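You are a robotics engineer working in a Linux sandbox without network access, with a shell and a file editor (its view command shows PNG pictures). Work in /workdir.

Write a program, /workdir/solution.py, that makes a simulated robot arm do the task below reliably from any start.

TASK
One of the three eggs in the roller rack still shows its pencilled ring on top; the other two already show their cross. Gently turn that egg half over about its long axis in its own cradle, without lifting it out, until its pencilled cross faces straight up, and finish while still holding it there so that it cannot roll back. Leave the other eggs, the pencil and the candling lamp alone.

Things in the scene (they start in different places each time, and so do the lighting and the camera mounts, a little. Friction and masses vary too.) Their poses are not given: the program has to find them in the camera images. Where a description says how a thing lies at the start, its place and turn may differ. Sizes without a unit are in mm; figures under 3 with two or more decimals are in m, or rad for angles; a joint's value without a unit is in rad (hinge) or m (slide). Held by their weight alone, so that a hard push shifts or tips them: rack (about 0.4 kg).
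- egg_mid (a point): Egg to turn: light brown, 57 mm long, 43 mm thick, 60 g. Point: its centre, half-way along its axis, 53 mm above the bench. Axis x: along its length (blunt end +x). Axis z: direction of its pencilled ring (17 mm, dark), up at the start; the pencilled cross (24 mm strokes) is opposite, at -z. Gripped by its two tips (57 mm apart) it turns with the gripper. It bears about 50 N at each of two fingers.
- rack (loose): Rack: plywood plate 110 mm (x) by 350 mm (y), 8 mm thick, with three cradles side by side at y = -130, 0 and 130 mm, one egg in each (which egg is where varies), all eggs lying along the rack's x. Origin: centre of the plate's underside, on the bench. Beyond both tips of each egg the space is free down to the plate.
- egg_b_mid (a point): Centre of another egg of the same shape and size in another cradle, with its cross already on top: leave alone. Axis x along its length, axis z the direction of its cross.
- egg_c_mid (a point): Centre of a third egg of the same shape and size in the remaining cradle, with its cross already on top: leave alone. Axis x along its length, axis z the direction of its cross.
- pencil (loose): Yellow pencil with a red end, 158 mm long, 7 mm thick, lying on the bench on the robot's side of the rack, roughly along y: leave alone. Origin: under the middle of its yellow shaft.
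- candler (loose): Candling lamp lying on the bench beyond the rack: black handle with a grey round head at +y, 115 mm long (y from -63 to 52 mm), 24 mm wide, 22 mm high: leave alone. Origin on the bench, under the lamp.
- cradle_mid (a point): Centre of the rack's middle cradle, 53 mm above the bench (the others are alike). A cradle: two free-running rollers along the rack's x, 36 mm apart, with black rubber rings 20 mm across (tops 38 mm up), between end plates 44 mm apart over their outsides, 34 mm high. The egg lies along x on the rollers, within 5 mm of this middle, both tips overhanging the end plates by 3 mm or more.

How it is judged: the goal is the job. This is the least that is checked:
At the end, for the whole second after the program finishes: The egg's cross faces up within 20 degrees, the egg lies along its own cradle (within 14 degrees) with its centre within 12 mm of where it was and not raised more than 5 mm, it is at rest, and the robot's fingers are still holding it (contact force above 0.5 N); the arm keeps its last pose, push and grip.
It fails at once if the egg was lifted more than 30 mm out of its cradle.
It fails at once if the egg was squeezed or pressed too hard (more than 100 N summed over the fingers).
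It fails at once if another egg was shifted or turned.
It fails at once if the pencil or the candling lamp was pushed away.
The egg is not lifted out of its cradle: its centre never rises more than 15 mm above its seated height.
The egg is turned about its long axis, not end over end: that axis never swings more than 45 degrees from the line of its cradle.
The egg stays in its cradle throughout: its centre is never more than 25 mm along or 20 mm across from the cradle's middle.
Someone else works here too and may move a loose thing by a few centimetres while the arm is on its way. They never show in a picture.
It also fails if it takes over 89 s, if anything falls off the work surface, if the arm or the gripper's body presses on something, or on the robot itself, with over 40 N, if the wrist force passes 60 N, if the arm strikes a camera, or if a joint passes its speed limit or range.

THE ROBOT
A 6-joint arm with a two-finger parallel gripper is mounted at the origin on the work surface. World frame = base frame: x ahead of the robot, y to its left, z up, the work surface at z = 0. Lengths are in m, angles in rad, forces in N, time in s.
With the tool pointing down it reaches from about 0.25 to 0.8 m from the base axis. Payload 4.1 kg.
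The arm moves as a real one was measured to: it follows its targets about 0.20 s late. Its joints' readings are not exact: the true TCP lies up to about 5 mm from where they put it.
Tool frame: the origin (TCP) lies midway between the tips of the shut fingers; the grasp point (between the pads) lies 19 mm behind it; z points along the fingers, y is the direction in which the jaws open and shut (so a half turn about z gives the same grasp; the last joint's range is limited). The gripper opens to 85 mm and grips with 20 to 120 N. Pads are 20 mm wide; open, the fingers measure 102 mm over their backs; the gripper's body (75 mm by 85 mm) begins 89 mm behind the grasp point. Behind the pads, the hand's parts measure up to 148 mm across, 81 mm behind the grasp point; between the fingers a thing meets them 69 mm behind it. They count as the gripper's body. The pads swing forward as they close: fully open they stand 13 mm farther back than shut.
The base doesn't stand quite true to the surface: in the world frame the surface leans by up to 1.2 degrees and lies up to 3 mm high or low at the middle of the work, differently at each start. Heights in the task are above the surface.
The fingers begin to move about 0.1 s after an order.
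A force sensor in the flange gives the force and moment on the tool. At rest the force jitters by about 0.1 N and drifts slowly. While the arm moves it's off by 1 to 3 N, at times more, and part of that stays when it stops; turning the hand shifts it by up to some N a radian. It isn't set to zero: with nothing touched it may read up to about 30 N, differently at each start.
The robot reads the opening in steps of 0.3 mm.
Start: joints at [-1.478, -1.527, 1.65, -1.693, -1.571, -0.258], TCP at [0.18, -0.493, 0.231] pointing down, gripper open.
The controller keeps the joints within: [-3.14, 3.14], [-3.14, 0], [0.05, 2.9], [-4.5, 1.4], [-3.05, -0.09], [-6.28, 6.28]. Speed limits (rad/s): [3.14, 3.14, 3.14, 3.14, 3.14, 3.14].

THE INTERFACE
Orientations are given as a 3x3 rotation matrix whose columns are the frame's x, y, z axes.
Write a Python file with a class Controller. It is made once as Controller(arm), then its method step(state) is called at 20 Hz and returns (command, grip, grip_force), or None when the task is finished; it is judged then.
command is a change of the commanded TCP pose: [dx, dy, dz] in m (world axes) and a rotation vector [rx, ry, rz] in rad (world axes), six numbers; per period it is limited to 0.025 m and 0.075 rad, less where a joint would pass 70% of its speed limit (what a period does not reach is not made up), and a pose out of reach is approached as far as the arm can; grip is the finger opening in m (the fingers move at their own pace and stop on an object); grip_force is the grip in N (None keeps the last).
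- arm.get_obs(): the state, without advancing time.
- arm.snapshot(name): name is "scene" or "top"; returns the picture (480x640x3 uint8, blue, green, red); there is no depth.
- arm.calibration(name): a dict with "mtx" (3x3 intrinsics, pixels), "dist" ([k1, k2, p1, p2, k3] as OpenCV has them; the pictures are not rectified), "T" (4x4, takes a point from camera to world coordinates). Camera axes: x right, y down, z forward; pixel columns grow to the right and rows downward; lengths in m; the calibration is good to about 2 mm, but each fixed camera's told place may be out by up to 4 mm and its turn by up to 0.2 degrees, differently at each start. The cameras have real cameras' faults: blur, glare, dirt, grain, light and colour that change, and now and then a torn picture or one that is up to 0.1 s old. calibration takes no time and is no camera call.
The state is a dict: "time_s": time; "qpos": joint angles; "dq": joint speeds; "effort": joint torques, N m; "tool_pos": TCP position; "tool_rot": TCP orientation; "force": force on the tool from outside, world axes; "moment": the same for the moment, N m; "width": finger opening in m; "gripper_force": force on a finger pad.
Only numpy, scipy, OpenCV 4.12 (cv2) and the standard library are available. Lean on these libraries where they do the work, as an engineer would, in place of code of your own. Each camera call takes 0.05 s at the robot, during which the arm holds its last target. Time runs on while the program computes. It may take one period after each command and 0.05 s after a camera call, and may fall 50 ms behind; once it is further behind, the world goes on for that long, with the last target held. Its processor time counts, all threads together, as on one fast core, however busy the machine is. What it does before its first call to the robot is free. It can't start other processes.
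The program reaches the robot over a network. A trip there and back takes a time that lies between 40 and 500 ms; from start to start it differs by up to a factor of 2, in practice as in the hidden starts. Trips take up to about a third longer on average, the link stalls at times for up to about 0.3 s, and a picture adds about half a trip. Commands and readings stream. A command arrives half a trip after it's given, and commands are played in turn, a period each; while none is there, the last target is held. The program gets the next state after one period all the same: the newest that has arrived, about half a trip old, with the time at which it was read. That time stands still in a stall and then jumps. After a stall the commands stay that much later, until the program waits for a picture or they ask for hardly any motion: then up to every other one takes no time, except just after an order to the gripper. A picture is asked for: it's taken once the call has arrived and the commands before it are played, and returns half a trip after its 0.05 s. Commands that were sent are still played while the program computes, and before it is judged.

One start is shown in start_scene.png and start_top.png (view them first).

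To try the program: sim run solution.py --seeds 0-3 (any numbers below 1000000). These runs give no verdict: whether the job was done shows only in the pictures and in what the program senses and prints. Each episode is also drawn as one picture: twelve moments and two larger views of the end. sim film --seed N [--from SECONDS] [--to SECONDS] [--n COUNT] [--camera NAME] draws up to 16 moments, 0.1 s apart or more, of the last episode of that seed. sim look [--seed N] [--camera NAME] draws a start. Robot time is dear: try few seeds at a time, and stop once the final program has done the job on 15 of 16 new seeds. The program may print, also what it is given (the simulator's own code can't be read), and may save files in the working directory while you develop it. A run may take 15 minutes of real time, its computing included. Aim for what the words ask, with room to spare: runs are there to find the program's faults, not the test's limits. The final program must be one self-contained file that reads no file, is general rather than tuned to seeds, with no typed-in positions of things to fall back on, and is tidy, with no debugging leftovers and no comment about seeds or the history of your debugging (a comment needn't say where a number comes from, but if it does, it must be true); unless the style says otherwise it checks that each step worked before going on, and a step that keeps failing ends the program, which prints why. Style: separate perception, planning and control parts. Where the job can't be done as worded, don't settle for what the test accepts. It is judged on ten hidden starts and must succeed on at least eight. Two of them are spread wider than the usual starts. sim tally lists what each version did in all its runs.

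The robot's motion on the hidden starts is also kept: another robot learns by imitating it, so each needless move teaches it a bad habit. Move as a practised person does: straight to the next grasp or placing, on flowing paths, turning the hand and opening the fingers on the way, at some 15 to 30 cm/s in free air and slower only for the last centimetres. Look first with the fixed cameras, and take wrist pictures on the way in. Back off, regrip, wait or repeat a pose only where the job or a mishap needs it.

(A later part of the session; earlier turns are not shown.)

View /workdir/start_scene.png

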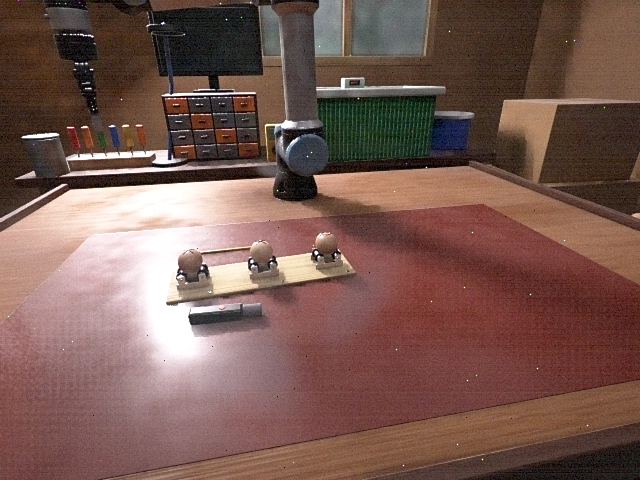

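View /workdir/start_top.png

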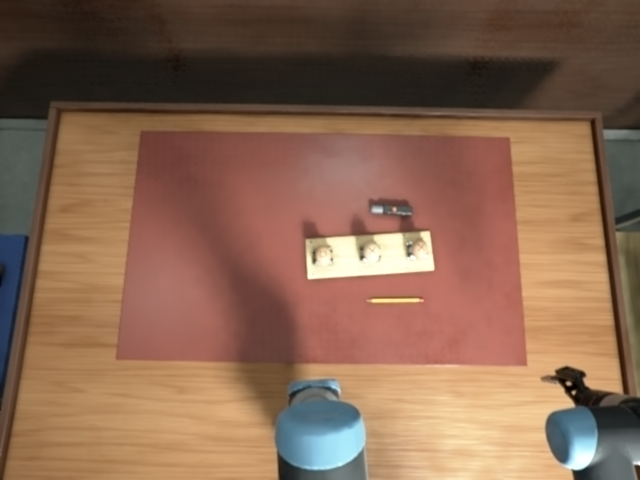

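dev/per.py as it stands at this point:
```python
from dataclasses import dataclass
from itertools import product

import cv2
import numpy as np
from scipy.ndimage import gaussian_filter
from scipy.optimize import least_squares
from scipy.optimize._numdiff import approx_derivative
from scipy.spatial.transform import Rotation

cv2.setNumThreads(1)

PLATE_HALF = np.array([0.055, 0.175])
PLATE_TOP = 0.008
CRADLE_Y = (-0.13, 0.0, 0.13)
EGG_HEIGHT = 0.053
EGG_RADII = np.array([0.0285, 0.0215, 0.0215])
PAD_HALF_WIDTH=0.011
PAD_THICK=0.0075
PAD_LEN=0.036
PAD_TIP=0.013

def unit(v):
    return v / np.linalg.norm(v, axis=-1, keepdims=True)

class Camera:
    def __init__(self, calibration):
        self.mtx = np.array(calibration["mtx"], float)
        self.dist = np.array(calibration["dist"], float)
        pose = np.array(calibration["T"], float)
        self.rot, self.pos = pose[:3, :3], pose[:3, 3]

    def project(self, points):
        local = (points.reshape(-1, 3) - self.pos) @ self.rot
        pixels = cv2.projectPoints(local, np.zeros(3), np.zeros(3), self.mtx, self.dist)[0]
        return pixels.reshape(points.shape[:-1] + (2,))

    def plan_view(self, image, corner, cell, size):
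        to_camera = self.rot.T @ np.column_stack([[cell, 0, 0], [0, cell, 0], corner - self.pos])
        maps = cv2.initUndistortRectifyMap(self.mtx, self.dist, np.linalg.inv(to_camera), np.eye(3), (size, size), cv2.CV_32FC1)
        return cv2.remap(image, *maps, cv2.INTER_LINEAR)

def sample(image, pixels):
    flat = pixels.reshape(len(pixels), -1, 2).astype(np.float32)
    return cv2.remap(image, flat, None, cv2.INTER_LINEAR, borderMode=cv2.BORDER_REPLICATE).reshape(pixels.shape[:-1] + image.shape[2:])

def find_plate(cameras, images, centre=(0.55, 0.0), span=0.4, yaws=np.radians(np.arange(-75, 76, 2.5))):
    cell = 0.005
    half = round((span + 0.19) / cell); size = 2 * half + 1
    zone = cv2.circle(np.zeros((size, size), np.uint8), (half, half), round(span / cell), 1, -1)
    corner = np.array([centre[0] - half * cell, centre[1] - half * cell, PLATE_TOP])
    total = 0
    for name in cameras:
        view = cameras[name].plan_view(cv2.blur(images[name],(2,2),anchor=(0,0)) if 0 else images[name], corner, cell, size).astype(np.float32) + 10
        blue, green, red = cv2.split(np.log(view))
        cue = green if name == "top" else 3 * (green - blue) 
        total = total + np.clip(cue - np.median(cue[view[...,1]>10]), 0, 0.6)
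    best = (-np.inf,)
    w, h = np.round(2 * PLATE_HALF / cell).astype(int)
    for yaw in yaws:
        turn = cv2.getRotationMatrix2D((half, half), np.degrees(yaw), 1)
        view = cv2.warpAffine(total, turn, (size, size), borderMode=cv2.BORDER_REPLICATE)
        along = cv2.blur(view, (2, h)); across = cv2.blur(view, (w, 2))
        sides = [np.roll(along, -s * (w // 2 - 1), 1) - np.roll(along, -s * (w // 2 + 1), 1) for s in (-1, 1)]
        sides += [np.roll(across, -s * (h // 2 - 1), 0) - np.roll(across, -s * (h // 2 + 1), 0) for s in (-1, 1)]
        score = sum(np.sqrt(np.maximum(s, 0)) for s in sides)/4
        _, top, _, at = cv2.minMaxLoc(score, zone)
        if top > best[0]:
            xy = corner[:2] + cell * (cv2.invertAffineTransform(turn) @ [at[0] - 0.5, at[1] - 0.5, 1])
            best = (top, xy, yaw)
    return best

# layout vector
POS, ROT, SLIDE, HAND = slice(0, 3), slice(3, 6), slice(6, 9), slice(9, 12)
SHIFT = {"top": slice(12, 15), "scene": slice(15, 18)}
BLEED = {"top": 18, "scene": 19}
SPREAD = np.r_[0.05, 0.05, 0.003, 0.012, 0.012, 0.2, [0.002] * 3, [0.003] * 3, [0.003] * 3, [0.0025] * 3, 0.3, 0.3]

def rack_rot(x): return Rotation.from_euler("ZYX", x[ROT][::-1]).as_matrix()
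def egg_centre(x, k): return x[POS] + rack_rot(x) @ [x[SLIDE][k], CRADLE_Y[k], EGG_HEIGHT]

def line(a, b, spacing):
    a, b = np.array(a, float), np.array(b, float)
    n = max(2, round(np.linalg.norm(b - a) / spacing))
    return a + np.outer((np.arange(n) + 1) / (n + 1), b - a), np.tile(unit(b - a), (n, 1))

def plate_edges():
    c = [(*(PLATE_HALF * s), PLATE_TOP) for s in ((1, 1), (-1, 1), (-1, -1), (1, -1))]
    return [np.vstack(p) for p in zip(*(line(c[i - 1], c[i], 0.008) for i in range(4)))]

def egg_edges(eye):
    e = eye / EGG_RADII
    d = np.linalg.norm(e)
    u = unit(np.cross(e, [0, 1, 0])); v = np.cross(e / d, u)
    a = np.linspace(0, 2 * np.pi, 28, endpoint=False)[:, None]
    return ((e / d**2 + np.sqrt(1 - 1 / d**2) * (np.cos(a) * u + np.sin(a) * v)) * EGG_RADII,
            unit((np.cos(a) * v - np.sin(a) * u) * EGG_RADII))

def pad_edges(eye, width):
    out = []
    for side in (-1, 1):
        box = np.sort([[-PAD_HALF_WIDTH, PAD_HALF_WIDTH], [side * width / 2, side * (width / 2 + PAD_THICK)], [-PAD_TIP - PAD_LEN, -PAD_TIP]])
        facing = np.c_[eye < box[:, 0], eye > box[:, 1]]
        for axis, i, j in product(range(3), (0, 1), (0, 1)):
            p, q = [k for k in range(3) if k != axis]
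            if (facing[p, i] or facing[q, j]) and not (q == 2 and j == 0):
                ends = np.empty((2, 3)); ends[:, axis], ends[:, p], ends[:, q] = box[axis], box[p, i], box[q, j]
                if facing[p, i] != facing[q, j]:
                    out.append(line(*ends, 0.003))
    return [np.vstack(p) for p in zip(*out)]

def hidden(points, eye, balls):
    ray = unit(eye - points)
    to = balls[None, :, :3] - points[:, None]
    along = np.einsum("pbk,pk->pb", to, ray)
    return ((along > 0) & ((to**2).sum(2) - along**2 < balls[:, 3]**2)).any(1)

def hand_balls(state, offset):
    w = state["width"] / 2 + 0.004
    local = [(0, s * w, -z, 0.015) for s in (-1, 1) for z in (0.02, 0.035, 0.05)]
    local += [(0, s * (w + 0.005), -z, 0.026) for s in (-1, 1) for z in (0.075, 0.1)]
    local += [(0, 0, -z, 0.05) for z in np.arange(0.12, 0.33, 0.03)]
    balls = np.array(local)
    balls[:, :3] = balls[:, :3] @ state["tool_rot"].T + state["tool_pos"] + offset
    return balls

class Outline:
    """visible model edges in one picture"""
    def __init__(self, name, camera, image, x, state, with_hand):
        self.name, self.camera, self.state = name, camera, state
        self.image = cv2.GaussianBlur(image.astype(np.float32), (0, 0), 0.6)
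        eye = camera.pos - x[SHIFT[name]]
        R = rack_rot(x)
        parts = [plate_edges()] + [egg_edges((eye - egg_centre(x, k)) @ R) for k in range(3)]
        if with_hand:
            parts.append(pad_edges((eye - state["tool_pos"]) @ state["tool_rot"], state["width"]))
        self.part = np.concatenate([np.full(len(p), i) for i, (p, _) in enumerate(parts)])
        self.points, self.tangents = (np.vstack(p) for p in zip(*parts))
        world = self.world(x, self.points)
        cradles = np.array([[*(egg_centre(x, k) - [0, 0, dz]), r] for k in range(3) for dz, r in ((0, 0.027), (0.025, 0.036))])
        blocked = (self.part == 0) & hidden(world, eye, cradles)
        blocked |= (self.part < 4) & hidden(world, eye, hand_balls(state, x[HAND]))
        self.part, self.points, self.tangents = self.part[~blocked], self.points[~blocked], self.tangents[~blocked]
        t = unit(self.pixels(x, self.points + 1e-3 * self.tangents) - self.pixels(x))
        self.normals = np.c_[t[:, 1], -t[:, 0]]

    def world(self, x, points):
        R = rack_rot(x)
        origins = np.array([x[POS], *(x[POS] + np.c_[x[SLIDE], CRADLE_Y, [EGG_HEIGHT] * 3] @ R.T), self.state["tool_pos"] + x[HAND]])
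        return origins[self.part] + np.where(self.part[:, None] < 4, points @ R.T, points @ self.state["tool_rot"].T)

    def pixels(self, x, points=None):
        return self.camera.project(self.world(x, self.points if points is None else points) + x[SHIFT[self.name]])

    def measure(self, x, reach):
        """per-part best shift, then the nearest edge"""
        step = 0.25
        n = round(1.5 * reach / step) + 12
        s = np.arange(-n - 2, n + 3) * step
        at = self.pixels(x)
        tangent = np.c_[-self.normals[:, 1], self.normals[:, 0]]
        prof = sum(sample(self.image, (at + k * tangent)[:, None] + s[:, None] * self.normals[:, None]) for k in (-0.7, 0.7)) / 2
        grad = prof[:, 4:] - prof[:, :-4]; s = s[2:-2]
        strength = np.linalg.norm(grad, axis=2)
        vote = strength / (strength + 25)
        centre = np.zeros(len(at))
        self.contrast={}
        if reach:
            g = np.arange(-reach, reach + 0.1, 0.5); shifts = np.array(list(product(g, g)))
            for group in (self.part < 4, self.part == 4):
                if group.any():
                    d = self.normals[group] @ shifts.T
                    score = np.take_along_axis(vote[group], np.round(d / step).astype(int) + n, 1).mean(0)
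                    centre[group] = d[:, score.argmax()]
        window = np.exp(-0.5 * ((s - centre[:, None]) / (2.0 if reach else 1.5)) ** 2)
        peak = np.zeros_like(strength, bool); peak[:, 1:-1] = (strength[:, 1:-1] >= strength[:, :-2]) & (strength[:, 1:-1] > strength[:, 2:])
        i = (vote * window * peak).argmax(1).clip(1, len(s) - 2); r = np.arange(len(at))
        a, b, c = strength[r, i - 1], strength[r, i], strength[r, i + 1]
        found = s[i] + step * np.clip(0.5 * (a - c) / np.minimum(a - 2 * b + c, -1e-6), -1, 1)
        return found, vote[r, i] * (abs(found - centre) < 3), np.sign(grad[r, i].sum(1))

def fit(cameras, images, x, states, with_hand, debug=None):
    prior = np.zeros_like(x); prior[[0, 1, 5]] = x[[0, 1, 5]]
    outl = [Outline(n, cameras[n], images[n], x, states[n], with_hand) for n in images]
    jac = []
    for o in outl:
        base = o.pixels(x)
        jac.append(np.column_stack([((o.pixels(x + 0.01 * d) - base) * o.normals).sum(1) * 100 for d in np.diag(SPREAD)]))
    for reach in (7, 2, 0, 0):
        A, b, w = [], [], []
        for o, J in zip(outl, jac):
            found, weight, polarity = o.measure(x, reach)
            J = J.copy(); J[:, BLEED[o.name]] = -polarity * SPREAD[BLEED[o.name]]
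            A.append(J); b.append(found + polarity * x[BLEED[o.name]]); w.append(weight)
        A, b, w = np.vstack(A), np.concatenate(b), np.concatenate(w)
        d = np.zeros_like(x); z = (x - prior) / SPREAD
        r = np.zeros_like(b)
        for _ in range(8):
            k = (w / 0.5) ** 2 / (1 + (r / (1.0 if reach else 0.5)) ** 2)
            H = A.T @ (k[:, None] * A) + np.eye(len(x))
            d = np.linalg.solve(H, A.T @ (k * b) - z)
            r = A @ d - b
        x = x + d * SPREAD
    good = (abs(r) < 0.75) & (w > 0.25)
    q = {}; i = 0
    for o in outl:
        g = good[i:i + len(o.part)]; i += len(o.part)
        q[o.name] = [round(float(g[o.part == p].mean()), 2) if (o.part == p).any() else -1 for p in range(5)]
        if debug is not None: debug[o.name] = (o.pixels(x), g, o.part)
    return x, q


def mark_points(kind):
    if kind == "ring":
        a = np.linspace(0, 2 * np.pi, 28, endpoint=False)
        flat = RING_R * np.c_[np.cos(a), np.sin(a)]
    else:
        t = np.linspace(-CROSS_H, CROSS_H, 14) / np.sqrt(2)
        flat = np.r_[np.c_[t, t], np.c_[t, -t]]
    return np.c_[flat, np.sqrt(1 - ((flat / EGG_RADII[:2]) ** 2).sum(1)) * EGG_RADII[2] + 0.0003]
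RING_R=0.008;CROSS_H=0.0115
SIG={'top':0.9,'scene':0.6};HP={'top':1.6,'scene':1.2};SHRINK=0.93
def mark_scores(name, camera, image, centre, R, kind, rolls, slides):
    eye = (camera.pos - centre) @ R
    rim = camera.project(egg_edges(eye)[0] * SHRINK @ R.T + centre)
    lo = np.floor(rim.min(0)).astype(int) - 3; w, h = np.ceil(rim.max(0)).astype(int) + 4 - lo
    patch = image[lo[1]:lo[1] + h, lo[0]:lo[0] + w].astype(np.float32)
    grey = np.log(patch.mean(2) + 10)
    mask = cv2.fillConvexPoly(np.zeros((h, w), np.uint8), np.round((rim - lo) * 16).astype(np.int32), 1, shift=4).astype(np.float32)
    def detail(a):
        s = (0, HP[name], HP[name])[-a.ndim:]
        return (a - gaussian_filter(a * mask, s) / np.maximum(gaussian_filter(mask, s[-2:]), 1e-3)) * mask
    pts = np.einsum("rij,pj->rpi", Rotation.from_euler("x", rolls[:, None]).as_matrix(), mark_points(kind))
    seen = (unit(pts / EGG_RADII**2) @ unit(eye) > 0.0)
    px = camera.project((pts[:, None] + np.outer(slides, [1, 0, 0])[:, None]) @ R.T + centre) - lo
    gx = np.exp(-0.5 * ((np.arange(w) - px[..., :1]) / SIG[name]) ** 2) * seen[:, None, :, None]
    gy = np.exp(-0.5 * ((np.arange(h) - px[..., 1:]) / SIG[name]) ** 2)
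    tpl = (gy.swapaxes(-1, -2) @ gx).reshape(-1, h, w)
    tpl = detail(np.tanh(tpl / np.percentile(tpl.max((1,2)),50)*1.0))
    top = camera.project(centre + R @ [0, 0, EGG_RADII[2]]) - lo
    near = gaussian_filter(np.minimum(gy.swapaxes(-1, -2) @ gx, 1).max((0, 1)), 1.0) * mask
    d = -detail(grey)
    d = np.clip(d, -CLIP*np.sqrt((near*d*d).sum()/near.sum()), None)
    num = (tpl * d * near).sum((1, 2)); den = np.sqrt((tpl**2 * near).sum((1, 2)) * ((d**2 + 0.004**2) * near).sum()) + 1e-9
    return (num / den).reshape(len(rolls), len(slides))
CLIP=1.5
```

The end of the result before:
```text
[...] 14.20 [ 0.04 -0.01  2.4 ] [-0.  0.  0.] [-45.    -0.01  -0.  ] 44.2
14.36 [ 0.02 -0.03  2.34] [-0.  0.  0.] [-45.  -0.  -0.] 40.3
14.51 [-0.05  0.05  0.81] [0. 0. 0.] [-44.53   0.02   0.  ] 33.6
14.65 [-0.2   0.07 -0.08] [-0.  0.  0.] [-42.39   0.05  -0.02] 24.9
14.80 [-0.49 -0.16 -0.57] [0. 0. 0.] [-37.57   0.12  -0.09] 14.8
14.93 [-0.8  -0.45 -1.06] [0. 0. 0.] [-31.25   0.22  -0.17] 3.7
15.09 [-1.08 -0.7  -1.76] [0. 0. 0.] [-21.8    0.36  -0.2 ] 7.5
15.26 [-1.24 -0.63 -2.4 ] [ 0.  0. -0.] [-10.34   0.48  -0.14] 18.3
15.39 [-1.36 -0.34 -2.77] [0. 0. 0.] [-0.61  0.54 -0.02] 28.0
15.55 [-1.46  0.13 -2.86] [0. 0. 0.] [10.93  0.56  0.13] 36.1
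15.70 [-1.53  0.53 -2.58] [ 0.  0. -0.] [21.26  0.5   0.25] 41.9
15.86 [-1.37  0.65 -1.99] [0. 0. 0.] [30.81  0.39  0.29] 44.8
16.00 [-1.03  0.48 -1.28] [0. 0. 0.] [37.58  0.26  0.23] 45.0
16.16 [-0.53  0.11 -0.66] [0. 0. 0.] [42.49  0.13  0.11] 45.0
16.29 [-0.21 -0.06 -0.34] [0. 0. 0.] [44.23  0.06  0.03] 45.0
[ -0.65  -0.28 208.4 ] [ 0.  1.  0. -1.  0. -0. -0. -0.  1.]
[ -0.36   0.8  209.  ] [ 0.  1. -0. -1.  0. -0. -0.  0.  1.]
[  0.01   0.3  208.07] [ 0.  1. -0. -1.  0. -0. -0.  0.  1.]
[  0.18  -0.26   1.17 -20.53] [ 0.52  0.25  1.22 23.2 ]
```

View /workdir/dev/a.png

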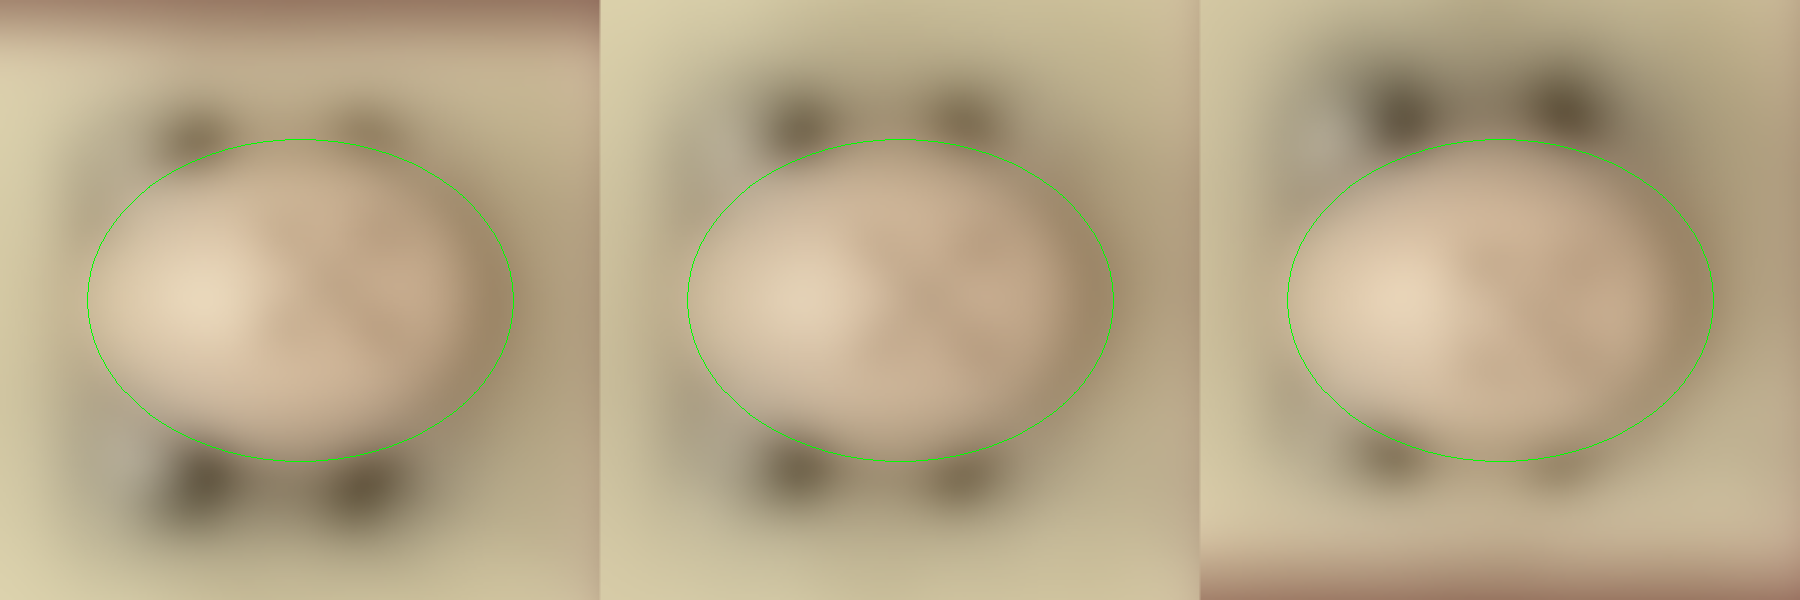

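```bash
cd /workdir; cat > dev/e4.py <<'E'
import sys,glob,pickle,time;sys.path.insert(0,'dev')
from per import *
np.set_printoptions(precision=3,suppress=True,linewidth=200)
sc=pickle.load(open('data/selfcal.pkl','rb'));d=pickle.load(open('data/g_1799223075201.pkl','rb'))
def corners(im):
    f=np.log(cv2.GaussianBlur(im,(0,0),1.5).astype(np.float32)+10);m=((f[...,1]-f[...,0]<.4*(f[...,2]-f[...,1]))&(f[...,2]-f[...,1]>.1)).astype(np.uint8)
    m=cv2.morphologyEx(m,cv2.MORPH_OPEN,np.ones((21,21)));c=max(cv2.findContours(m,0,1)[0],key=cv2.contourArea)
    p=cv2.approxPolyN(cv2.convexHull(c),4).reshape(4,2).astype(float);a=np.arctan2(*(p-p.mean(0)).T);return p[np.argsort(a)]
def ground(c,p):
    r=np.c_[cv2.undistortPoints(p[:,None],c.mtx,c.dist)[:,0],np.ones(len(p))]@c.rot.T;return (c.pos-r*c.pos[2]/r[:,2:])[:,:2]
W=ground(Camera(d['cal']['top']),corners(d['top'][0]));print(W);o=[]
for s in range(96):
    g=ground(Camera(sc[s]['top']),corners(cv2.imread(f'looks/top_{s}.png')))
    M,_=cv2.estimateAffinePartial2D(g,W,method=cv2.LMEDS);e=abs(g@M[:,:2].T+M[:,2]-W).max()
    if e<.03:o.append([s,*(M@[.55,0,1]),np.degrees(np.arctan2(M[1,0],M[0,0]))])
o=np.array(o);print(len(o),o.min(0),o.max(0))
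def reach(c,yaw,th):
    R=(Rotation.from_euler('z',yaw)*Rotation.from_euler('x',th)).as_matrix();z=-R[:,2];w=c-z*(.2084+.0996-.019)
    q1=np.arctan2(w[1],w[0])-np.arcsin(.1333/np.hypot(*w[:2]));n=np.array([-np.sin(q1),np.cos(q1),0])
    u=unit(np.cross(n,z));u*=np.sign(u@[np.cos(q1),np.sin(q1),0])
    return np.linalg.norm(w-u*.0997-n*.1333-[0,0,.1625])
r=[]
for s,x,y,a in o:
    a=np.radians(a);r.append([s,x,y,np.degrees(a),max(reach(np.array([x-k*np.sin(a),y+k*np.cos(a),.053]),a,t) for k in CRADLE_Y for t in(-.785,.785)),min(reach(np.array([x-k*np.sin(a),y+k*np.cos(a),.053]),a,t) for k in CRADLE_Y for t in(-.785,0,.785))])
r=np.array(r);print(r[np.argsort(-r[:,4])][:10]);print(r[np.argsort(r[:,5])][:5])
q3=1.42;print(np.sqrt(.425**2+.3922**2+2*.425*.3922*np.cos(q3)),reach(np.array([.643,-.1196,.06]),-.339,-.785))
E
python3 dev/e4.py
```

```text
[[ 0.894  0.555]
 [ 0.231  0.551]
 [ 0.236 -0.543]
 [ 0.885 -0.549]]
Traceback (most recent call last):
  File "/workdir/dev/e4.py", line 14, in <module>
    M,_=cv2.estimateAffinePartial2D(g,W,method=cv2.LMEDS);e=abs(g@M[:,:2].T+M[:,2]-W).max()
        ~~~~~~~~~~~~~~~~~~~~~~~~~~~^^^^^^^^^^^^^^^^^^^^^^
cv2.error: OpenCV(4.12.0) /io/opencv/modules/calib3d/src/ptsetreg.cpp:1108: error: (-215:Assertion failed) count >= 0 && to.checkVector(2) == count in function 'estimateAffinePartial2D'
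```

```bash
cd /workdir; sed -i 's/estimateAffinePartial2D(g,W,/estimateAffinePartial2D(g.astype(np.float32),W.astype(np.float32),/' dev/e4.py; python3 dev/e4.py
```

```text
[[ 0.894  0.555]
 [ 0.231  0.551]
 [ 0.236 -0.543]
 [ 0.885 -0.549]]
Traceback (most recent call last):
  File "/workdir/dev/e4.py", line 13, in <module>
    g=ground(Camera(sc[s]['top']),corners(cv2.imread(f'looks/top_{s}.png')))
                                  ~~~~~~~^^^^^^^^^^^^^^^^^^^^^^^^^^^^^^^^^^
  File "/workdir/dev/e4.py", line 7, in corners
    m=cv2.morphologyEx(m,cv2.MORPH_OPEN,np.ones((21,21)));c=max(cv2.findContours(m,0,1)[0],key=cv2.contourArea)
                                                            ~~~^^^^^^^^^^^^^^^^^^^^^^^^^^^^^^^^^^^^^^^^^^^^^^^^
ValueError: max() iterable argument is empty
```

```bash
cd /workdir; python3 - <<'E'
s=open('dev/e4.py').read()
s=s.replace("    g=ground(Camera(sc[s]['top']),corners(cv2.imread(f'looks/top_{s}.png')))","    try:g=ground(Camera(sc[s]['top']),corners(cv2.imread(f'looks/top_{s}.png')))\n    except Exception:continue")
open('dev/e4.py','w').write(s)
E
python3 dev/e4.py
```

```text
[[ 0.894  0.555]
 [ 0.231  0.551]
 [ 0.236 -0.543]
 [ 0.885 -0.549]]
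84 [  0.      0.418  -0.18  -20.055] [95.     0.719  0.203 19.42 ]
[[ 43.      0.638  -0.167  13.481   0.798   0.475]
 [  5.      0.688   0.135  -8.861   0.788   0.558]
 [ 59.      0.678   0.171  -4.278   0.779   0.563]
 [  0.      0.69    0.003 -19.856   0.779   0.548]
 [ 35.      0.651  -0.07   17.976   0.776   0.494]
 [  4.      0.719  -0.036 -16.781   0.775   0.602]
 [ 46.      0.645  -0.18    4.561   0.771   0.523]
 [ 19.      0.663   0.039 -17.394   0.758   0.521]
 [ 27.      0.675   0.08   -7.196   0.738   0.562]
 [ 75.      0.627  -0.117   7.753   0.735   0.499]]
[[ 65.      0.422   0.11  -10.646   0.576   0.305]
 [ 61.      0.43   -0.035   7.848   0.534   0.312]
 [ 25.      0.418  -0.13   -5.609   0.536   0.32 ]
 [ 81.      0.437   0.05    4.435   0.473   0.34 ]
 [ 45.      0.48   -0.083  12.306   0.62    0.342]]
0.6201020116919946 0.6184392358182007
```

```bash
cd /workdir; cat > solution.py <<'E'
"""Turn the egg that shows a ring half over in its roller cradle.

The hand grips the egg by its tips and tilts about the egg's axis. The neighbouring eggs limit the
tilt, so the half turn takes two strokes with a regrip between them (more at the edge of the reach).
A few millimetres between the egg's axis and the pivot would lift the egg or press it into the
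rollers, so just short of the egg the finger pads are located in the same pictures as the rack.

Units: m, rad, N, s. A positive tilt leans the wrist towards the rack's -y.
"""
from dataclasses import dataclass
from itertools import product

import cv2
import numpy as np
from scipy.interpolate import BPoly
from scipy.ndimage import gaussian_filter
from scipy.optimize import least_squares
from scipy.spatial.transform import Rotation, Slerp

cv2.setNumThreads(1)

# Rack and eggs, in the rack's frame.
PLATE_HALF = np.array([0.055, 0.175])
PLATE_TOP = 0.008
CRADLE_Y = np.array([-0.13, 0.0, 0.13])
EGG_HEIGHT = 0.053
EGG_RADII = np.array([0.0285, 0.0215, 0.0215])
EGG_TAPER = 0.08
RING_RADIUS = 0.008
CROSS_ARM = 0.0115

# Gripper, in the tool frame.
OPEN = 0.085
PAD_HALF_WIDTH = 0.0105
PAD_THICKNESS = 0.007
PAD_LENGTH = 0.036
PAD_RETREAT = 0.013       # of the open pads' tips behind the TCP
PIVOT_DEPTH = 0.018       # of the egg's axis behind the TCP


class Failure(Exception):
    """A step did not work; the message says why."""


def unit(vectors):
    return vectors / np.linalg.norm(vectors, axis=-1, keepdims=True)


# ---------------------------------------------------------------------------------------------
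# Perception
# ---------------------------------------------------------------------------------------------

class Camera:
    def __init__(self, calibration):
        self.mtx = np.array(calibration["mtx"], float)
        self.dist = np.array(calibration["dist"], float)
        pose = np.array(calibration["T"], float)
        self.rot, self.pos = pose[:3, :3], pose[:3, 3]

    def project(self, points):
        local = (points.reshape(-1, 3) - self.pos) @ self.rot
        pixels, _ = cv2.projectPoints(local, np.zeros(3), np.zeros(3), self.mtx, self.dist)
        return pixels.reshape(points.shape[:-1] + (2,))

    def plan_view(self, image, corner, cell, size):
        """The picture redrawn on a level square grid: columns along x, rows along y."""
        grid_to_camera = self.rot.T @ np.column_stack([[cell, 0, 0], [0, cell, 0], corner - self.pos])
        maps = cv2.initUndistortRectifyMap(self.mtx, self.dist, np.linalg.inv(grid_to_camera),
                                           np.eye(3), (size, size), cv2.CV_32FC1)
        return cv2.remap(image, *maps, cv2.INTER_LINEAR)


@dataclass
class View:
    """A picture with its camera and the robot's state when it was taken."""
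    name: str
    camera: Camera
    image: np.ndarray
    state: dict


class Layout:
    """What is estimated from the pictures, kept in one vector."""
    POSITION = slice(0, 3)     # of the rack
    ANGLES = slice(3, 6)       # the rack's roll, pitch and yaw
    SLIDES = slice(6, 9)       # each egg's place along its cradle
    HAND = slice(9, 12)        # true minus reported TCP
    CAMERA_ERROR = {"top": slice(12, 15), "scene": slice(15, 18)}
    BLEED = {"top": 18, "scene": 19}    # pixels by which bright areas spread over dark ones
    PLACE = [0, 1, 5]          # x, y and yaw; all other entries are expected near zero
    SPREAD = np.r_[0.05, 0.05, 0.003, 0.012, 0.012, 0.2, [0.001] * 3, [0.003] * 9, 0.3, 0.3]

    def __init__(self, vector):
        self.vector = vector
        self.origin = vector[self.POSITION]
        self.rot = Rotation.from_euler("xyz", vector[self.ANGLES]).as_matrix()
        self.eggs = self.origin + np.c_[vector[self.SLIDES], CRADLE_Y, [EGG_HEIGHT] * 3] @ self.rot.T
        self.hand = vector[self.HAND]

    @classmethod
    def placed(cls, place):
        vector = np.zeros(len(cls.SPREAD))
        vector[cls.PLACE] = place
        return cls(vector)

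    def eye(self, view):
        return view.camera.pos - self.vector[self.CAMERA_ERROR[view.name]]

    def project(self, view, points):
        return view.camera.project(points + self.vector[self.CAMERA_ERROR[view.name]])


def search_plate(views, centre, radius, yaws):
    """Rough (x, y, yaw) of the plate: the rectangle that stands out best on all four sides."""
    cell = 0.005
    half = round((radius + 0.2) / cell)
    size = 2 * half + 1
    corner = np.r_[np.subtract(centre, half * cell), PLATE_TOP]
    zone = cv2.circle(np.zeros((size, size), np.uint8), (half, half), round(radius / cell), 1, -1)
    plywood = 0
    for view in views:
        plan = view.camera.plan_view(view.image, corner, cell, size)
        blue, green, _ = cv2.split(np.log(plan.astype(np.float32) + 10))
        # From above the plate is bright, often burnt out; from the side the mat's glare outshines it.
        cue = green if view.name == "top" else 3 * (green - blue)
        plywood = plywood + np.clip(cue - np.median(cue[zone > 0]), 0, 0.6)

    width, length = np.round(2 * PLATE_HALF / cell).astype(int)
    candidates = []
    for yaw in yaws:
        turn = cv2.getRotationMatrix2D((half, half), np.degrees(yaw), 1)
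        upright = cv2.warpAffine(plywood, turn, (size, size), borderMode=cv2.BORDER_REPLICATE)
        score = 0
        for axis, strip, reach in ((1, (2, length), width // 2), (0, (width, 2), length // 2)):
            mean = cv2.blur(upright, strip)
            for side in (-1, 1):
                step = np.roll(mean, side * (reach - 1), axis) - np.roll(mean, side * (reach + 1), axis)
                score = score + np.sqrt(np.maximum(step, 0))
        _, best, _, (column, row) = cv2.minMaxLoc(score, zone)
        xy = corner[:2] + cell * cv2.invertAffineTransform(turn) @ [column - 0.5, row - 0.5, 1]
        candidates.append((best, *xy, yaw))
    return max(candidates)[1:]


def straight_edges(segments, spacing):
    """Points along line segments, and their tangents."""
    points, tangents = [], []
    for start, end in np.array(segments, float):
        count = max(2, round(np.linalg.norm(end - start) / spacing))
        points.append(np.linspace(start, end, count + 2)[1:-1])
        tangents.append(np.tile(unit(end - start), (count, 1)))
    return np.vstack(points), np.vstack(tangents)


def plate_outline():
    corners = [(*(PLATE_HALF * signs), PLATE_TOP) for signs in ((1, 1), (-1, 1), (-1, -1), (1, -1))]
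    return straight_edges([(corners[i - 1], corners[i]) for i in range(4)], 0.008)


def egg_outline(eye):
    """An egg's silhouette about its centre, seen from eye."""
    sight = unit(eye / EGG_RADII)
    up = unit(np.cross(sight, [0, 1, 0]))
    angles = np.linspace(0, 2 * np.pi, 28, endpoint=False)[:, None]
    circle = np.cos(angles) * up + np.sin(angles) * np.cross(sight, up)
    points = circle * EGG_RADII * (1 + EGG_TAPER * circle[:, :1] * [0, 1, 1])
    return points, unit(np.roll(points, 1, 0) - np.roll(points, -1, 0))


def pad_outline(eye, width):
    """The silhouettes of the two open pads in the tool frame, seen from eye."""
    segments = []
    for side in (-1, 1):
        box = np.sort([[-PAD_HALF_WIDTH, PAD_HALF_WIDTH],
                       [side * width / 2, side * (width / 2 + PAD_THICKNESS)],
                       [-PAD_RETREAT - PAD_LENGTH, -PAD_RETREAT]])
        facing = np.c_[eye < box[:, 0], eye > box[:, 1]]
        for (along, a, b), i, j in product(((0, 1, 2), (1, 0, 2), (2, 0, 1)), (0, 1), (0, 1)):
            joins_finger = b == 2 and j == 0
            if facing[a, i] != facing[b, j] and not joins_finger:
                ends = np.empty((2, 3))
                ends[:, along], ends[:, a], ends[:, b] = box[along], box[a, i], box[b, j]
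                segments.append(ends)
    return straight_edges(segments, 0.003)


def behind_balls(points, eye, centres, radii):
    """Which points are hidden from eye by one of the balls."""
    offsets = centres - points[:, None]
    along = np.einsum("pbk,pk->pb", offsets, unit(eye - points))
    return ((along > 0) & ((offsets ** 2).sum(2) - along ** 2 < np.square(radii))).any(1)


class EdgeModel:
    """The edges of plate, eggs and pads that one view shows, and their search in its picture."""
    PLATE, EGGS, PADS = 0, (1, 2, 3), 4
    STEP = 0.25    # pixels between the samples across an edge

    def __init__(self, view, layout, with_pads):
        self.view = view
        self.image = cv2.GaussianBlur(view.image.astype(np.float32), (0, 0), 0.6)
        state, eye = view.state, layout.eye(view)
        outlines = [plate_outline()] + [egg_outline((eye - egg) @ layout.rot) for egg in layout.eggs]
        if with_pads:
            outlines.append(pad_outline((eye - state["tool_pos"]) @ state["tool_rot"], state["width"]))
        self.part = np.concatenate([[i] * len(points) for i, (points, _) in enumerate(outlines)])
        self.points, tangents = (np.vstack(column) for column in zip(*outlines))
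        shown = ~self._hidden(layout, eye)
        self.part, self.points, tangents = self.part[shown], self.points[shown], tangents[shown]

        pixels = self.pixels(layout)
        ahead = layout.project(view, self._world(layout, self.points + 0.001 * tangents))
        self.tangents = unit(ahead - pixels)
        self.normals = self.tangents[:, ::-1] * [1, -1]
        # Pixels that each edge moves along its normal per SPREAD of each entry of the layout.
        self.jacobian = np.column_stack([
            ((self.pixels(Layout(layout.vector + 0.01 * step)) - pixels) * self.normals).sum(1) / 0.01
            for step in np.diag(Layout.SPREAD)])

    def _world(self, layout, points):
        state = self.view.state
        origins = np.vstack([layout.origin, layout.eggs, state["tool_pos"] + layout.hand])
        on_hand = self.part[:, None] == self.PADS
        return origins[self.part] + np.where(on_hand, points @ state["tool_rot"].T, points @ layout.rot.T)

    def _hidden(self, layout, eye):
        state, points = self.view.state, self._world(layout, self.points)

        def behind_hand(balls):
            balls = np.array(balls)
            centres = balls[:, :3] @ state["tool_rot"].T + state["tool_pos"]
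            return behind_balls(points, eye, centres, balls[:, 3])

        cradles = np.vstack([layout.eggs, layout.eggs - [0, 0, 0.025]])
        by_cradles = behind_balls(points, eye, cradles, np.repeat([0.027, 0.036], 3))
        by_fingers = behind_hand([(0, side * (state["width"] / 2 + 0.005), -back, 0.01 + back / 6)
                                  for side in (-1, 1) for back in (0.02, 0.035, 0.05, 0.075, 0.1)])
        by_wrist = behind_hand([(0, 0, -back, 0.05) for back in np.arange(0.12, 0.34, 0.03)])
        return by_wrist | by_fingers & (self.part != self.PADS) | by_cradles & (self.part == self.PLATE)

    def pixels(self, layout):
        return layout.project(self.view, self._world(layout, self.points))

    def measure(self, layout, reach):
        """For each model point: the picture's edge offset along the normal, its strength and sign.

        Rack and pads are each first shifted as a whole, by up to reach pixels, onto their edges.
        """
        middle = round((1.5 * reach + 3) / self.STEP)
        offsets = np.arange(-middle - 2, middle + 3) * self.STEP
        lines = self.pixels(layout)[:, None] + offsets[:, None] * self.normals[:, None]
        profiles = sum(cv2.remap(self.image, (lines + aside * self.tangents[:, None]).astype(np.float32),
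                                 None, cv2.INTER_LINEAR) for aside in (-0.7, 0.7)) / 2
        gradient, offsets = profiles[:, 4:] - profiles[:, :-4], offsets[2:-2]
        contrast = np.linalg.norm(gradient, axis=2)
        strength = contrast / (contrast + 25)

        expected = np.zeros(len(lines))
        shifts = np.array(list(product(np.arange(-reach, reach + 0.1, 0.5), repeat=2)))
        for group in (self.part != self.PADS, self.part == self.PADS):
            moves = self.normals[group] @ shifts.T
            votes = np.take_along_axis(strength[group], np.round(moves / self.STEP).astype(int) + middle, 1)
            expected[group] = moves[:, votes.sum(0).argmax()]

        is_peak = (contrast >= np.roll(contrast, 1, 1)) & (contrast > np.roll(contrast, -1, 1))
        nearness = np.exp(-0.5 * ((offsets - expected[:, None]) / 1.5) ** 2)
        found = np.arange(len(lines)), (strength * nearness * is_peak).argmax(1)
        return offsets[found[1]], strength[found], np.sign(gradient[found].sum(1))


def fit_layout(views, layout, with_pads):
    """Refine a layout on the pictures' edges.

    Returns it with the share of edge points that fit, for each view's plate, eggs and pads.
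    """
    models = [EdgeModel(view, layout, with_pads) for view in views]
    prior = Layout.placed(layout.vector[Layout.PLACE]).vector
    for reach, tolerance in ((7, 1.0), (2, 0.7), (0, 0.5), (0, 0.5)):
        rows = []
        for model in models:
            offset, strength, sign = model.measure(layout, reach)
            bleed = Layout.BLEED[model.view.name]
            jacobian = model.jacobian.copy()
            jacobian[:, bleed] = -sign * Layout.SPREAD[bleed]
            rows.append((jacobian, offset + sign * layout.vector[bleed], strength))
        jacobian, offset, strength = (np.concatenate(column) for column in zip(*rows))

        # Reweighted least squares: Cauchy loss on the edges, Gaussian prior on the layout.
        drift, residual = (layout.vector - prior) / Layout.SPREAD, 0
        for _ in range(8):
            weighted = jacobian.T * (2 * strength) ** 2 / (1 + (residual / tolerance) ** 2)
            step = np.linalg.solve(weighted @ jacobian + np.eye(len(prior)), weighted @ offset - drift)
            residual = jacobian @ step - offset
        layout = Layout(layout.vector + step * Layout.SPREAD)

    fits = np.split((np.abs(residual) < 0.75) & (strength > 0.25), np.cumsum([len(m.part) for m in models]))
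    support = {}
    for model, fit in zip(models, fits):
        for name, parts in (("plate", model.PLATE), ("eggs", model.EGGS), ("pads", model.PADS)):
            chosen = np.isin(model.part, parts)
            support[model.view.name, name] = fit[chosen].sum() / max(chosen.sum(), 1)
    return layout, support


def mark_points(mark):
    """The "ring" or the "cross", drawn on top of an egg."""
    if mark == "ring":
        angles = np.linspace(0, 2 * np.pi, 28, endpoint=False)
        flat = RING_RADIUS * np.c_[np.cos(angles), np.sin(angles)]
    else:
        stroke = np.linspace(-CROSS_ARM, CROSS_ARM, 14) / np.sqrt(2)
        flat = np.r_[np.c_[stroke, stroke], np.c_[stroke, -stroke]]
    return np.c_[flat, EGG_RADII[2] * np.sqrt(1 - ((flat / EGG_RADII[:2]) ** 2).sum(1))]


def match_mark(view, layout, centre, mark, rolls, cover=None):
    """Best correlation of a mark with the egg at centre, and the roll at which it is found.

    cover: corners of a convex thing in front of the egg.
    """
    line_blur, shading_blur = {"top": (0.9, 1.6), "scene": (0.6, 1.2)}[view.name]
    eye = (layout.eye(view) - centre) @ layout.rot
    rim = layout.project(view, 0.93 * egg_outline(eye)[0] @ layout.rot.T + centre)
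    corner = np.floor(rim.min(0)) - 3
    size = (np.ceil(rim.max(0)) + 4 - corner).astype(int)
    patch = cv2.getRectSubPix(view.image, size, corner + (size - 1) / 2)
    shell = np.zeros(size[::-1], np.float32)
    cv2.fillConvexPoly(shell, np.int32(16 * (rim - corner)), 1, shift=4)
    if cover is not None:
        cv2.fillConvexPoly(shell, cv2.convexHull(np.int32(16 * (layout.project(view, cover) - corner))), 0, shift=4)

    def detail(images):
        shading = gaussian_filter(images * shell, shading_blur, axes=(-2, -1))
        return images - shading / np.maximum(gaussian_filter(shell, shading_blur), 1e-3)

    points = mark_points(mark) @ Rotation.from_euler("x", rolls[:, None]).as_matrix().swapaxes(1, 2)
    facing = points / EGG_RADII ** 2 @ eye > 0
    slides = np.outer(np.arange(-0.004, 0.0031, 0.001), [1, 0, 0])
    pixels = layout.project(view, (points[:, None] + slides[:, None]) @ layout.rot.T + centre) - corner
    across, down = (np.exp(-0.5 * ((np.arange(size[i]) - pixels[..., i, None]) / line_blur) ** 2) for i in (0, 1))
    ink = down.swapaxes(2, 3) @ (across * facing[:, None, :, None])
    weight = gaussian_filter(np.minimum(ink, 1).max((0, 1)), 1.0) * shell + 1e-9
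    templates = detail(np.tanh(ink / ink.max()))

    darkness = -detail(np.log(patch.mean(2) + 10))
    highlight = 1.5 * np.sqrt(np.average(darkness ** 2, weights=weight))
    darkness = np.maximum(darkness, -highlight)
    energy = (templates ** 2 * weight).sum((2, 3)) * ((darkness ** 2 + 0.004 ** 2) * weight).sum()
    scores = ((templates * darkness * weight).sum((2, 3)) / np.sqrt(energy + 1e-9)).max(1)
    return scores.max(), rolls[scores.argmax()]


def ring_evidence(views, layout):
    """For each egg, how much better a ring matches its top than a cross, summed over the views."""
    rolls = np.radians([-4.0, 0.0, 4.0])
    return np.array([sum(match_mark(view, layout, egg, "ring", rolls)[0]
                         - match_mark(view, layout, egg, "cross", rolls)[0] for view in views)
                     for egg in layout.eggs])


class Perception:
    ATTEMPTS = 4

    def __init__(self, arm):
        self.arm = arm
        self.cameras = {name: Camera(arm.calibration(name)) for name in ("top", "scene")}

    def view(self, name):
        image = self.arm.snapshot(name)
        return View(name, self.cameras[name], image, self.arm.get_obs())

    def survey(self):
        """Find the rack anywhere in front of the robot. Returns it and the ringed egg's index."""
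        evidence = np.zeros(3)
        for _ in range(self.ATTEMPTS):
            views = [self.view(name) for name in self.cameras]
            place = search_plate(views, (0.55, 0.0), 0.42, np.radians(np.arange(-60, 61, 2.5)))
            layout, support = fit_layout(views, Layout.placed(place), with_pads=False)
            print("survey", place, support)
            if min(support["top", "plate"], support["scene", "plate"]) < 0.5:
                continue
            evidence += ring_evidence(views, layout)
            print(evidence)
            runner_up, best = np.sort(evidence)[-2:]
            if best - runner_up > 0.4:
                return layout, int(evidence.argmax())
        raise Failure("could not tell which egg shows the ring" if evidence.any() else "could not find the rack")

    def close_up(self, before):
        """Find the rack again, which may have been moved, together with the open pads beside it."""
        x, y, yaw = before.vector[Layout.PLACE]
        for _ in range(self.ATTEMPTS):
            views = [self.view(name) for name in self.cameras]
            vector = before.vector.copy()
            vector[Layout.PLACE] = search_plate(views, (x, y), 0.1, yaw + np.radians(np.arange(-24, 25, 1.5)))
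            layout, support = fit_layout(views, Layout(vector), with_pads=True)
            print("close", np.round(layout.vector * 1e3, 1), {k: round(float(v), 2) for k, v in support.items()})
            if min(support["top", "plate"], support["scene", "plate"], support["scene", "pads"]) > 0.4:
                return layout
        raise Failure("could not locate the rack and the fingers from close by")


# ---------------------------------------------------------------------------------------------
# Planning
# ---------------------------------------------------------------------------------------------

MAX_TILT = np.radians(52)     # keeps the gripper's body 2 cm from the neighbouring egg
STANDOFF = 0.065              # along the fingers, for the close look
TOOL_DOWN = Rotation.from_matrix([[0, -1, 0], [-1, 0, 0], [0, 0, -1]])    # jaws along the rack's x

# The arm's links, for judging reach.
SHOULDER = np.array([0, 0, 0.1625])
WRIST_OFFSET, WRIST_LINK, WRIST_TO_TCP = 0.1333, 0.0997, 0.308
MAX_STRETCH = 0.785           # shoulder to first wrist joint; the straight arm measures 0.817


class TurnPlan:
    """Tool poses about one egg's axis, and the tilts between which the strokes run."""

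    def __init__(self, layout, egg):
        self.rack = Rotation.from_matrix(layout.rot)
        self.pivot = layout.eggs[egg] - layout.hand
        tilts = [t for t in np.linspace(-MAX_TILT, MAX_TILT, 105) if self._stretch(t) < MAX_STRETCH]
        if len(tilts) < 2 or tilts[-1] - tilts[0] < np.radians(30):
            raise Failure("the egg is too far away to be turned")
        self.low, self.high = tilts[0], tilts[-1]
        self.strokes = int(np.ceil(np.pi / (self.high - self.low)))
        sweep = np.pi / self.strokes
        self.start = np.clip(sweep / 2, self.low + sweep, self.high)
        self.end = self.start - sweep

    def pose(self, tilt, back=0.0, lift=0.0):
        rot = self.rack * Rotation.from_euler("x", tilt) * TOOL_DOWN
        return self.pivot + rot.apply([0, 0, PIVOT_DEPTH - back]) + [0, 0, lift], rot

    def _stretch(self, tilt):
        pos, rot = self.pose(tilt)
        fingers = rot.apply([0, 0, 1])
        wrist = pos - WRIST_TO_TCP * fingers
        base = np.arctan2(wrist[1], wrist[0]) - np.arcsin(min(1, WRIST_OFFSET / np.hypot(*wrist[:2])))
        aside = np.array([-np.sin(base), np.cos(base), 0])
        outward = unit(np.cross(fingers, aside))
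        return np.linalg.norm(wrist - WRIST_LINK * outward - WRIST_OFFSET * aside - SHOULDER)


def timing(distance, speed, speed_up, slow_down):
    """Share of the way covered after each period: a cruise between two smooth ramps (in s)."""
    duration = max(distance / speed + (speed_up + slow_down) / 2, speed_up + slow_down)
    t = np.arange(0.5, np.ceil(duration / PERIOD)) * PERIOD
    ramp = np.minimum(np.minimum(t / speed_up, t[::-1] / slow_down), 1)
    covered = np.cumsum(np.sin(np.pi / 2 * ramp) ** 2)
    return covered / covered[-1]


def travel(start, goal, speed, lead):
    """Poses along a curve that arrives along the fingers, from lead behind the goal."""
    (from_pos, from_rot), (to_pos, to_rot) = start, goal
    controls = np.array([from_pos, to_pos - to_rot.apply([0, 0, lead]), to_pos])
    curve = BPoly(controls[:, None], [0, 1])
    knots = np.linspace(0, 1, 100)
    arc = np.r_[0, np.cumsum(np.linalg.norm(np.diff(curve(knots), axis=0), axis=1))]
    shares = timing(arc[-1], speed, 0.4, 0.7)
    turn = Slerp([0, 1], Rotation.concatenate([from_rot, to_rot]))
    return zip(curve(np.interp(shares * arc[-1], arc, knots)), turn(shares))


def swing(plan, start, end, speed, arch=0.0, lifts=(0.0, 0.0)):
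    """Poses that tilt the hand about the egg's axis, raised by arch half-way."""
    return [plan.pose(start + share * (end - start),
                      lift=np.interp(share, [0, 1], lifts) + arch * np.sin(np.pi * share))
            for share in timing(abs(end - start), speed, 0.5, 0.6)]


# ---------------------------------------------------------------------------------------------
# Control
# ---------------------------------------------------------------------------------------------

PERIOD = 0.05
GRIP_FORCE = 20.0
E
cat > dev/mk2.py <<'E'
s=open('solution.py').read()
s+='''
import pickle,time
class Controller:
    def __init__(s,arm):
        s.arm=arm;s.P=Perception(arm);s.log=[];s.shots=[];s.g=s.run();s.st=arm.get_obs();s.p=s.st['tool_pos'].copy();s.R=Rotation.from_matrix(s.st['tool_rot']);s.w=.085;s.tag='start'
        v=s.P.view
        def view(n):
            r=v(n);s.shots.append((s.tag,n,r.image,r.state));return r
        s.P.view=view
    def go(s,poses):
        for p,R in poses:
            c=np.r_[p-s.p,(R*s.R.inv()).as_rotvec()];s.p,s.R=p,R;yield c,s.w,20
    def wait(s,T):
        for i in range(int(T*20)):yield np.zeros(6),s.w,20
    def run(s):
        L,k=s.P.survey();plan=TurnPlan(L,k);print(k,np.degrees([plan.low,plan.high,plan.start,plan.end]))
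        yield from s.go(travel((s.p,s.R),plan.pose(plan.start,STANDOFF),.3,.12));yield from s.wait(.2)
        s.tag='hover';L=s.P.close_up(L);plan=TurnPlan(L,k)
        s.tag='in';yield from s.go(travel((s.p,s.R),plan.pose(plan.start),.12,.06));gap=[]
        for i in range(plan.strokes):
            s.tag='close%d'%i;s.w=.04;yield from s.wait(.8);s.P.view('scene')
            s.tag='turn%d'%i;yield from s.go(swing(plan,plan.start,plan.end,1.,.002,(0,.003)));yield from s.wait(.5);s.P.view('scene')
            s.tag='probe%d'%i;f0=np.mean([l[0]['force'] for l in s.log[-2:]],0);z=.003
            while z>-.005 and s.st['force'][2]-f0[2]<2:
                z-=.0001;yield from s.go([plan.pose(plan.end,lift=z)])
            zc=(s.st['tool_pos']-plan.pose(plan.end)[0])[2];yield from s.wait(.5);print('contact at %.1f'%(zc*1e3),'force',np.round((s.st['force']-f0)@L.rot,1),'defl',np.round((s.st['tool_pos']-s.p)@L.rot*1e3,2),'z',z,'w',s.st['width']);s.P.view('scene');gap.append(zc)
            if i<plan.strokes-1:
                s.tag='open%d'%i;s.w=.075;yield from s.wait(.5)
                s.tag='back%d'%i;yield from s.go(swing(plan,plan.end,plan.start,1.2,.002,(z,0)))
        s.P.view('top')
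        pickle.dump(dict(cal={n:s.arm.calibration(n) for n in('top','scene')},log=s.log,shots=s.shots,x=L.vector,k=k,gap=gap),open('data/t2_%d.pkl'%int(time.time()*1000),'wb'))
    def step(s,st):
        s.st=st;s.log.append((st,s.p.copy(),s.R.as_matrix(),s.w,s.tag));return next(s.g,None)
'''
open('dev/t2.py','w').write(s)
E
python3 dev/mk2.py; cat > dev/e5.py <<'E'
import sys,glob,pickle,time;sys.path.insert(0,'.')
from solution import *
d=pickle.load(open(sorted(glob.glob('data/t1_*'))[-1],'rb'))
class A:
    j=0
    def calibration(s,n):return d['cal'][n]
    def snapshot(s,n):return d['shots'][s.j][1][n=='scene']
    def get_obs(s):return d['shots'][s.j][2]
a=A();P=Perception(a);t=time.time();L,k=P.survey();print(time.time()-t);a.j=1;t=time.time();L=P.close_up(L);print(time.time()-t);p=TurnPlan(L,k);print(time.time()-t,vars(p),p._stretch(-.785))
E
python3 dev/e5.py
```

```text
survey (np.float64(0.687766866674801), np.float64(0.005726294317237368), np.float64(-0.3490658503988659)) {('top', 'plate'): np.float64(1.0), ('top', 'eggs'): np.float64(0.6547619047619048), ('top', 'pads'): np.float64(0.0), ('scene', 'plate'): np.float64(0.8902439024390244), ('scene', 'eggs'): np.float64(0.8333333333333334), ('scene', 'pads'): np.float64(0.0)}
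[ 1.3838733  -1.67148566 -1.50323554]
0.21782135963439941
close [ 6.857e+02  2.700e+00  2.200e+00  1.040e+01 -6.100e+00 -3.430e+02
  0.000e+00 -5.000e-01  3.000e-01 -2.000e+00  7.000e-01  5.000e-01
  2.400e+00  1.100e+00  9.000e-01 -4.400e+00 -4.000e-01  1.800e+00
  6.170e+01  5.286e+02] {('top', 'plate'): 1.0, ('top', 'eggs'): 0.63, ('top', 'pads'): 0.68, ('scene', 'plate'): 0.89, ('scene', 'eggs'): 0.69, ('scene', 'pads'): 0.97}
0.08658885955810547
0.09913754463195801 {'rack': Rotation.from_matrix(array([[ 0.94174198,  0.33620936, -0.00923596],
                            [-0.3362812 ,  0.94172948, -0.00778083],
                            [ 0.00608178,  0.01043341,  0.99992708]])), 'pivot': array([ 0.64355353, -0.12084993,  0.05326982]), 'low': np.float64(-0.9075712110370514), 'high': np.float64(0.9075712110370514), 'strokes': 2, 'start': np.float64(0.7853981633974483), 'end': np.float64(-0.7853981633974483)} 0.6166306554859602
```

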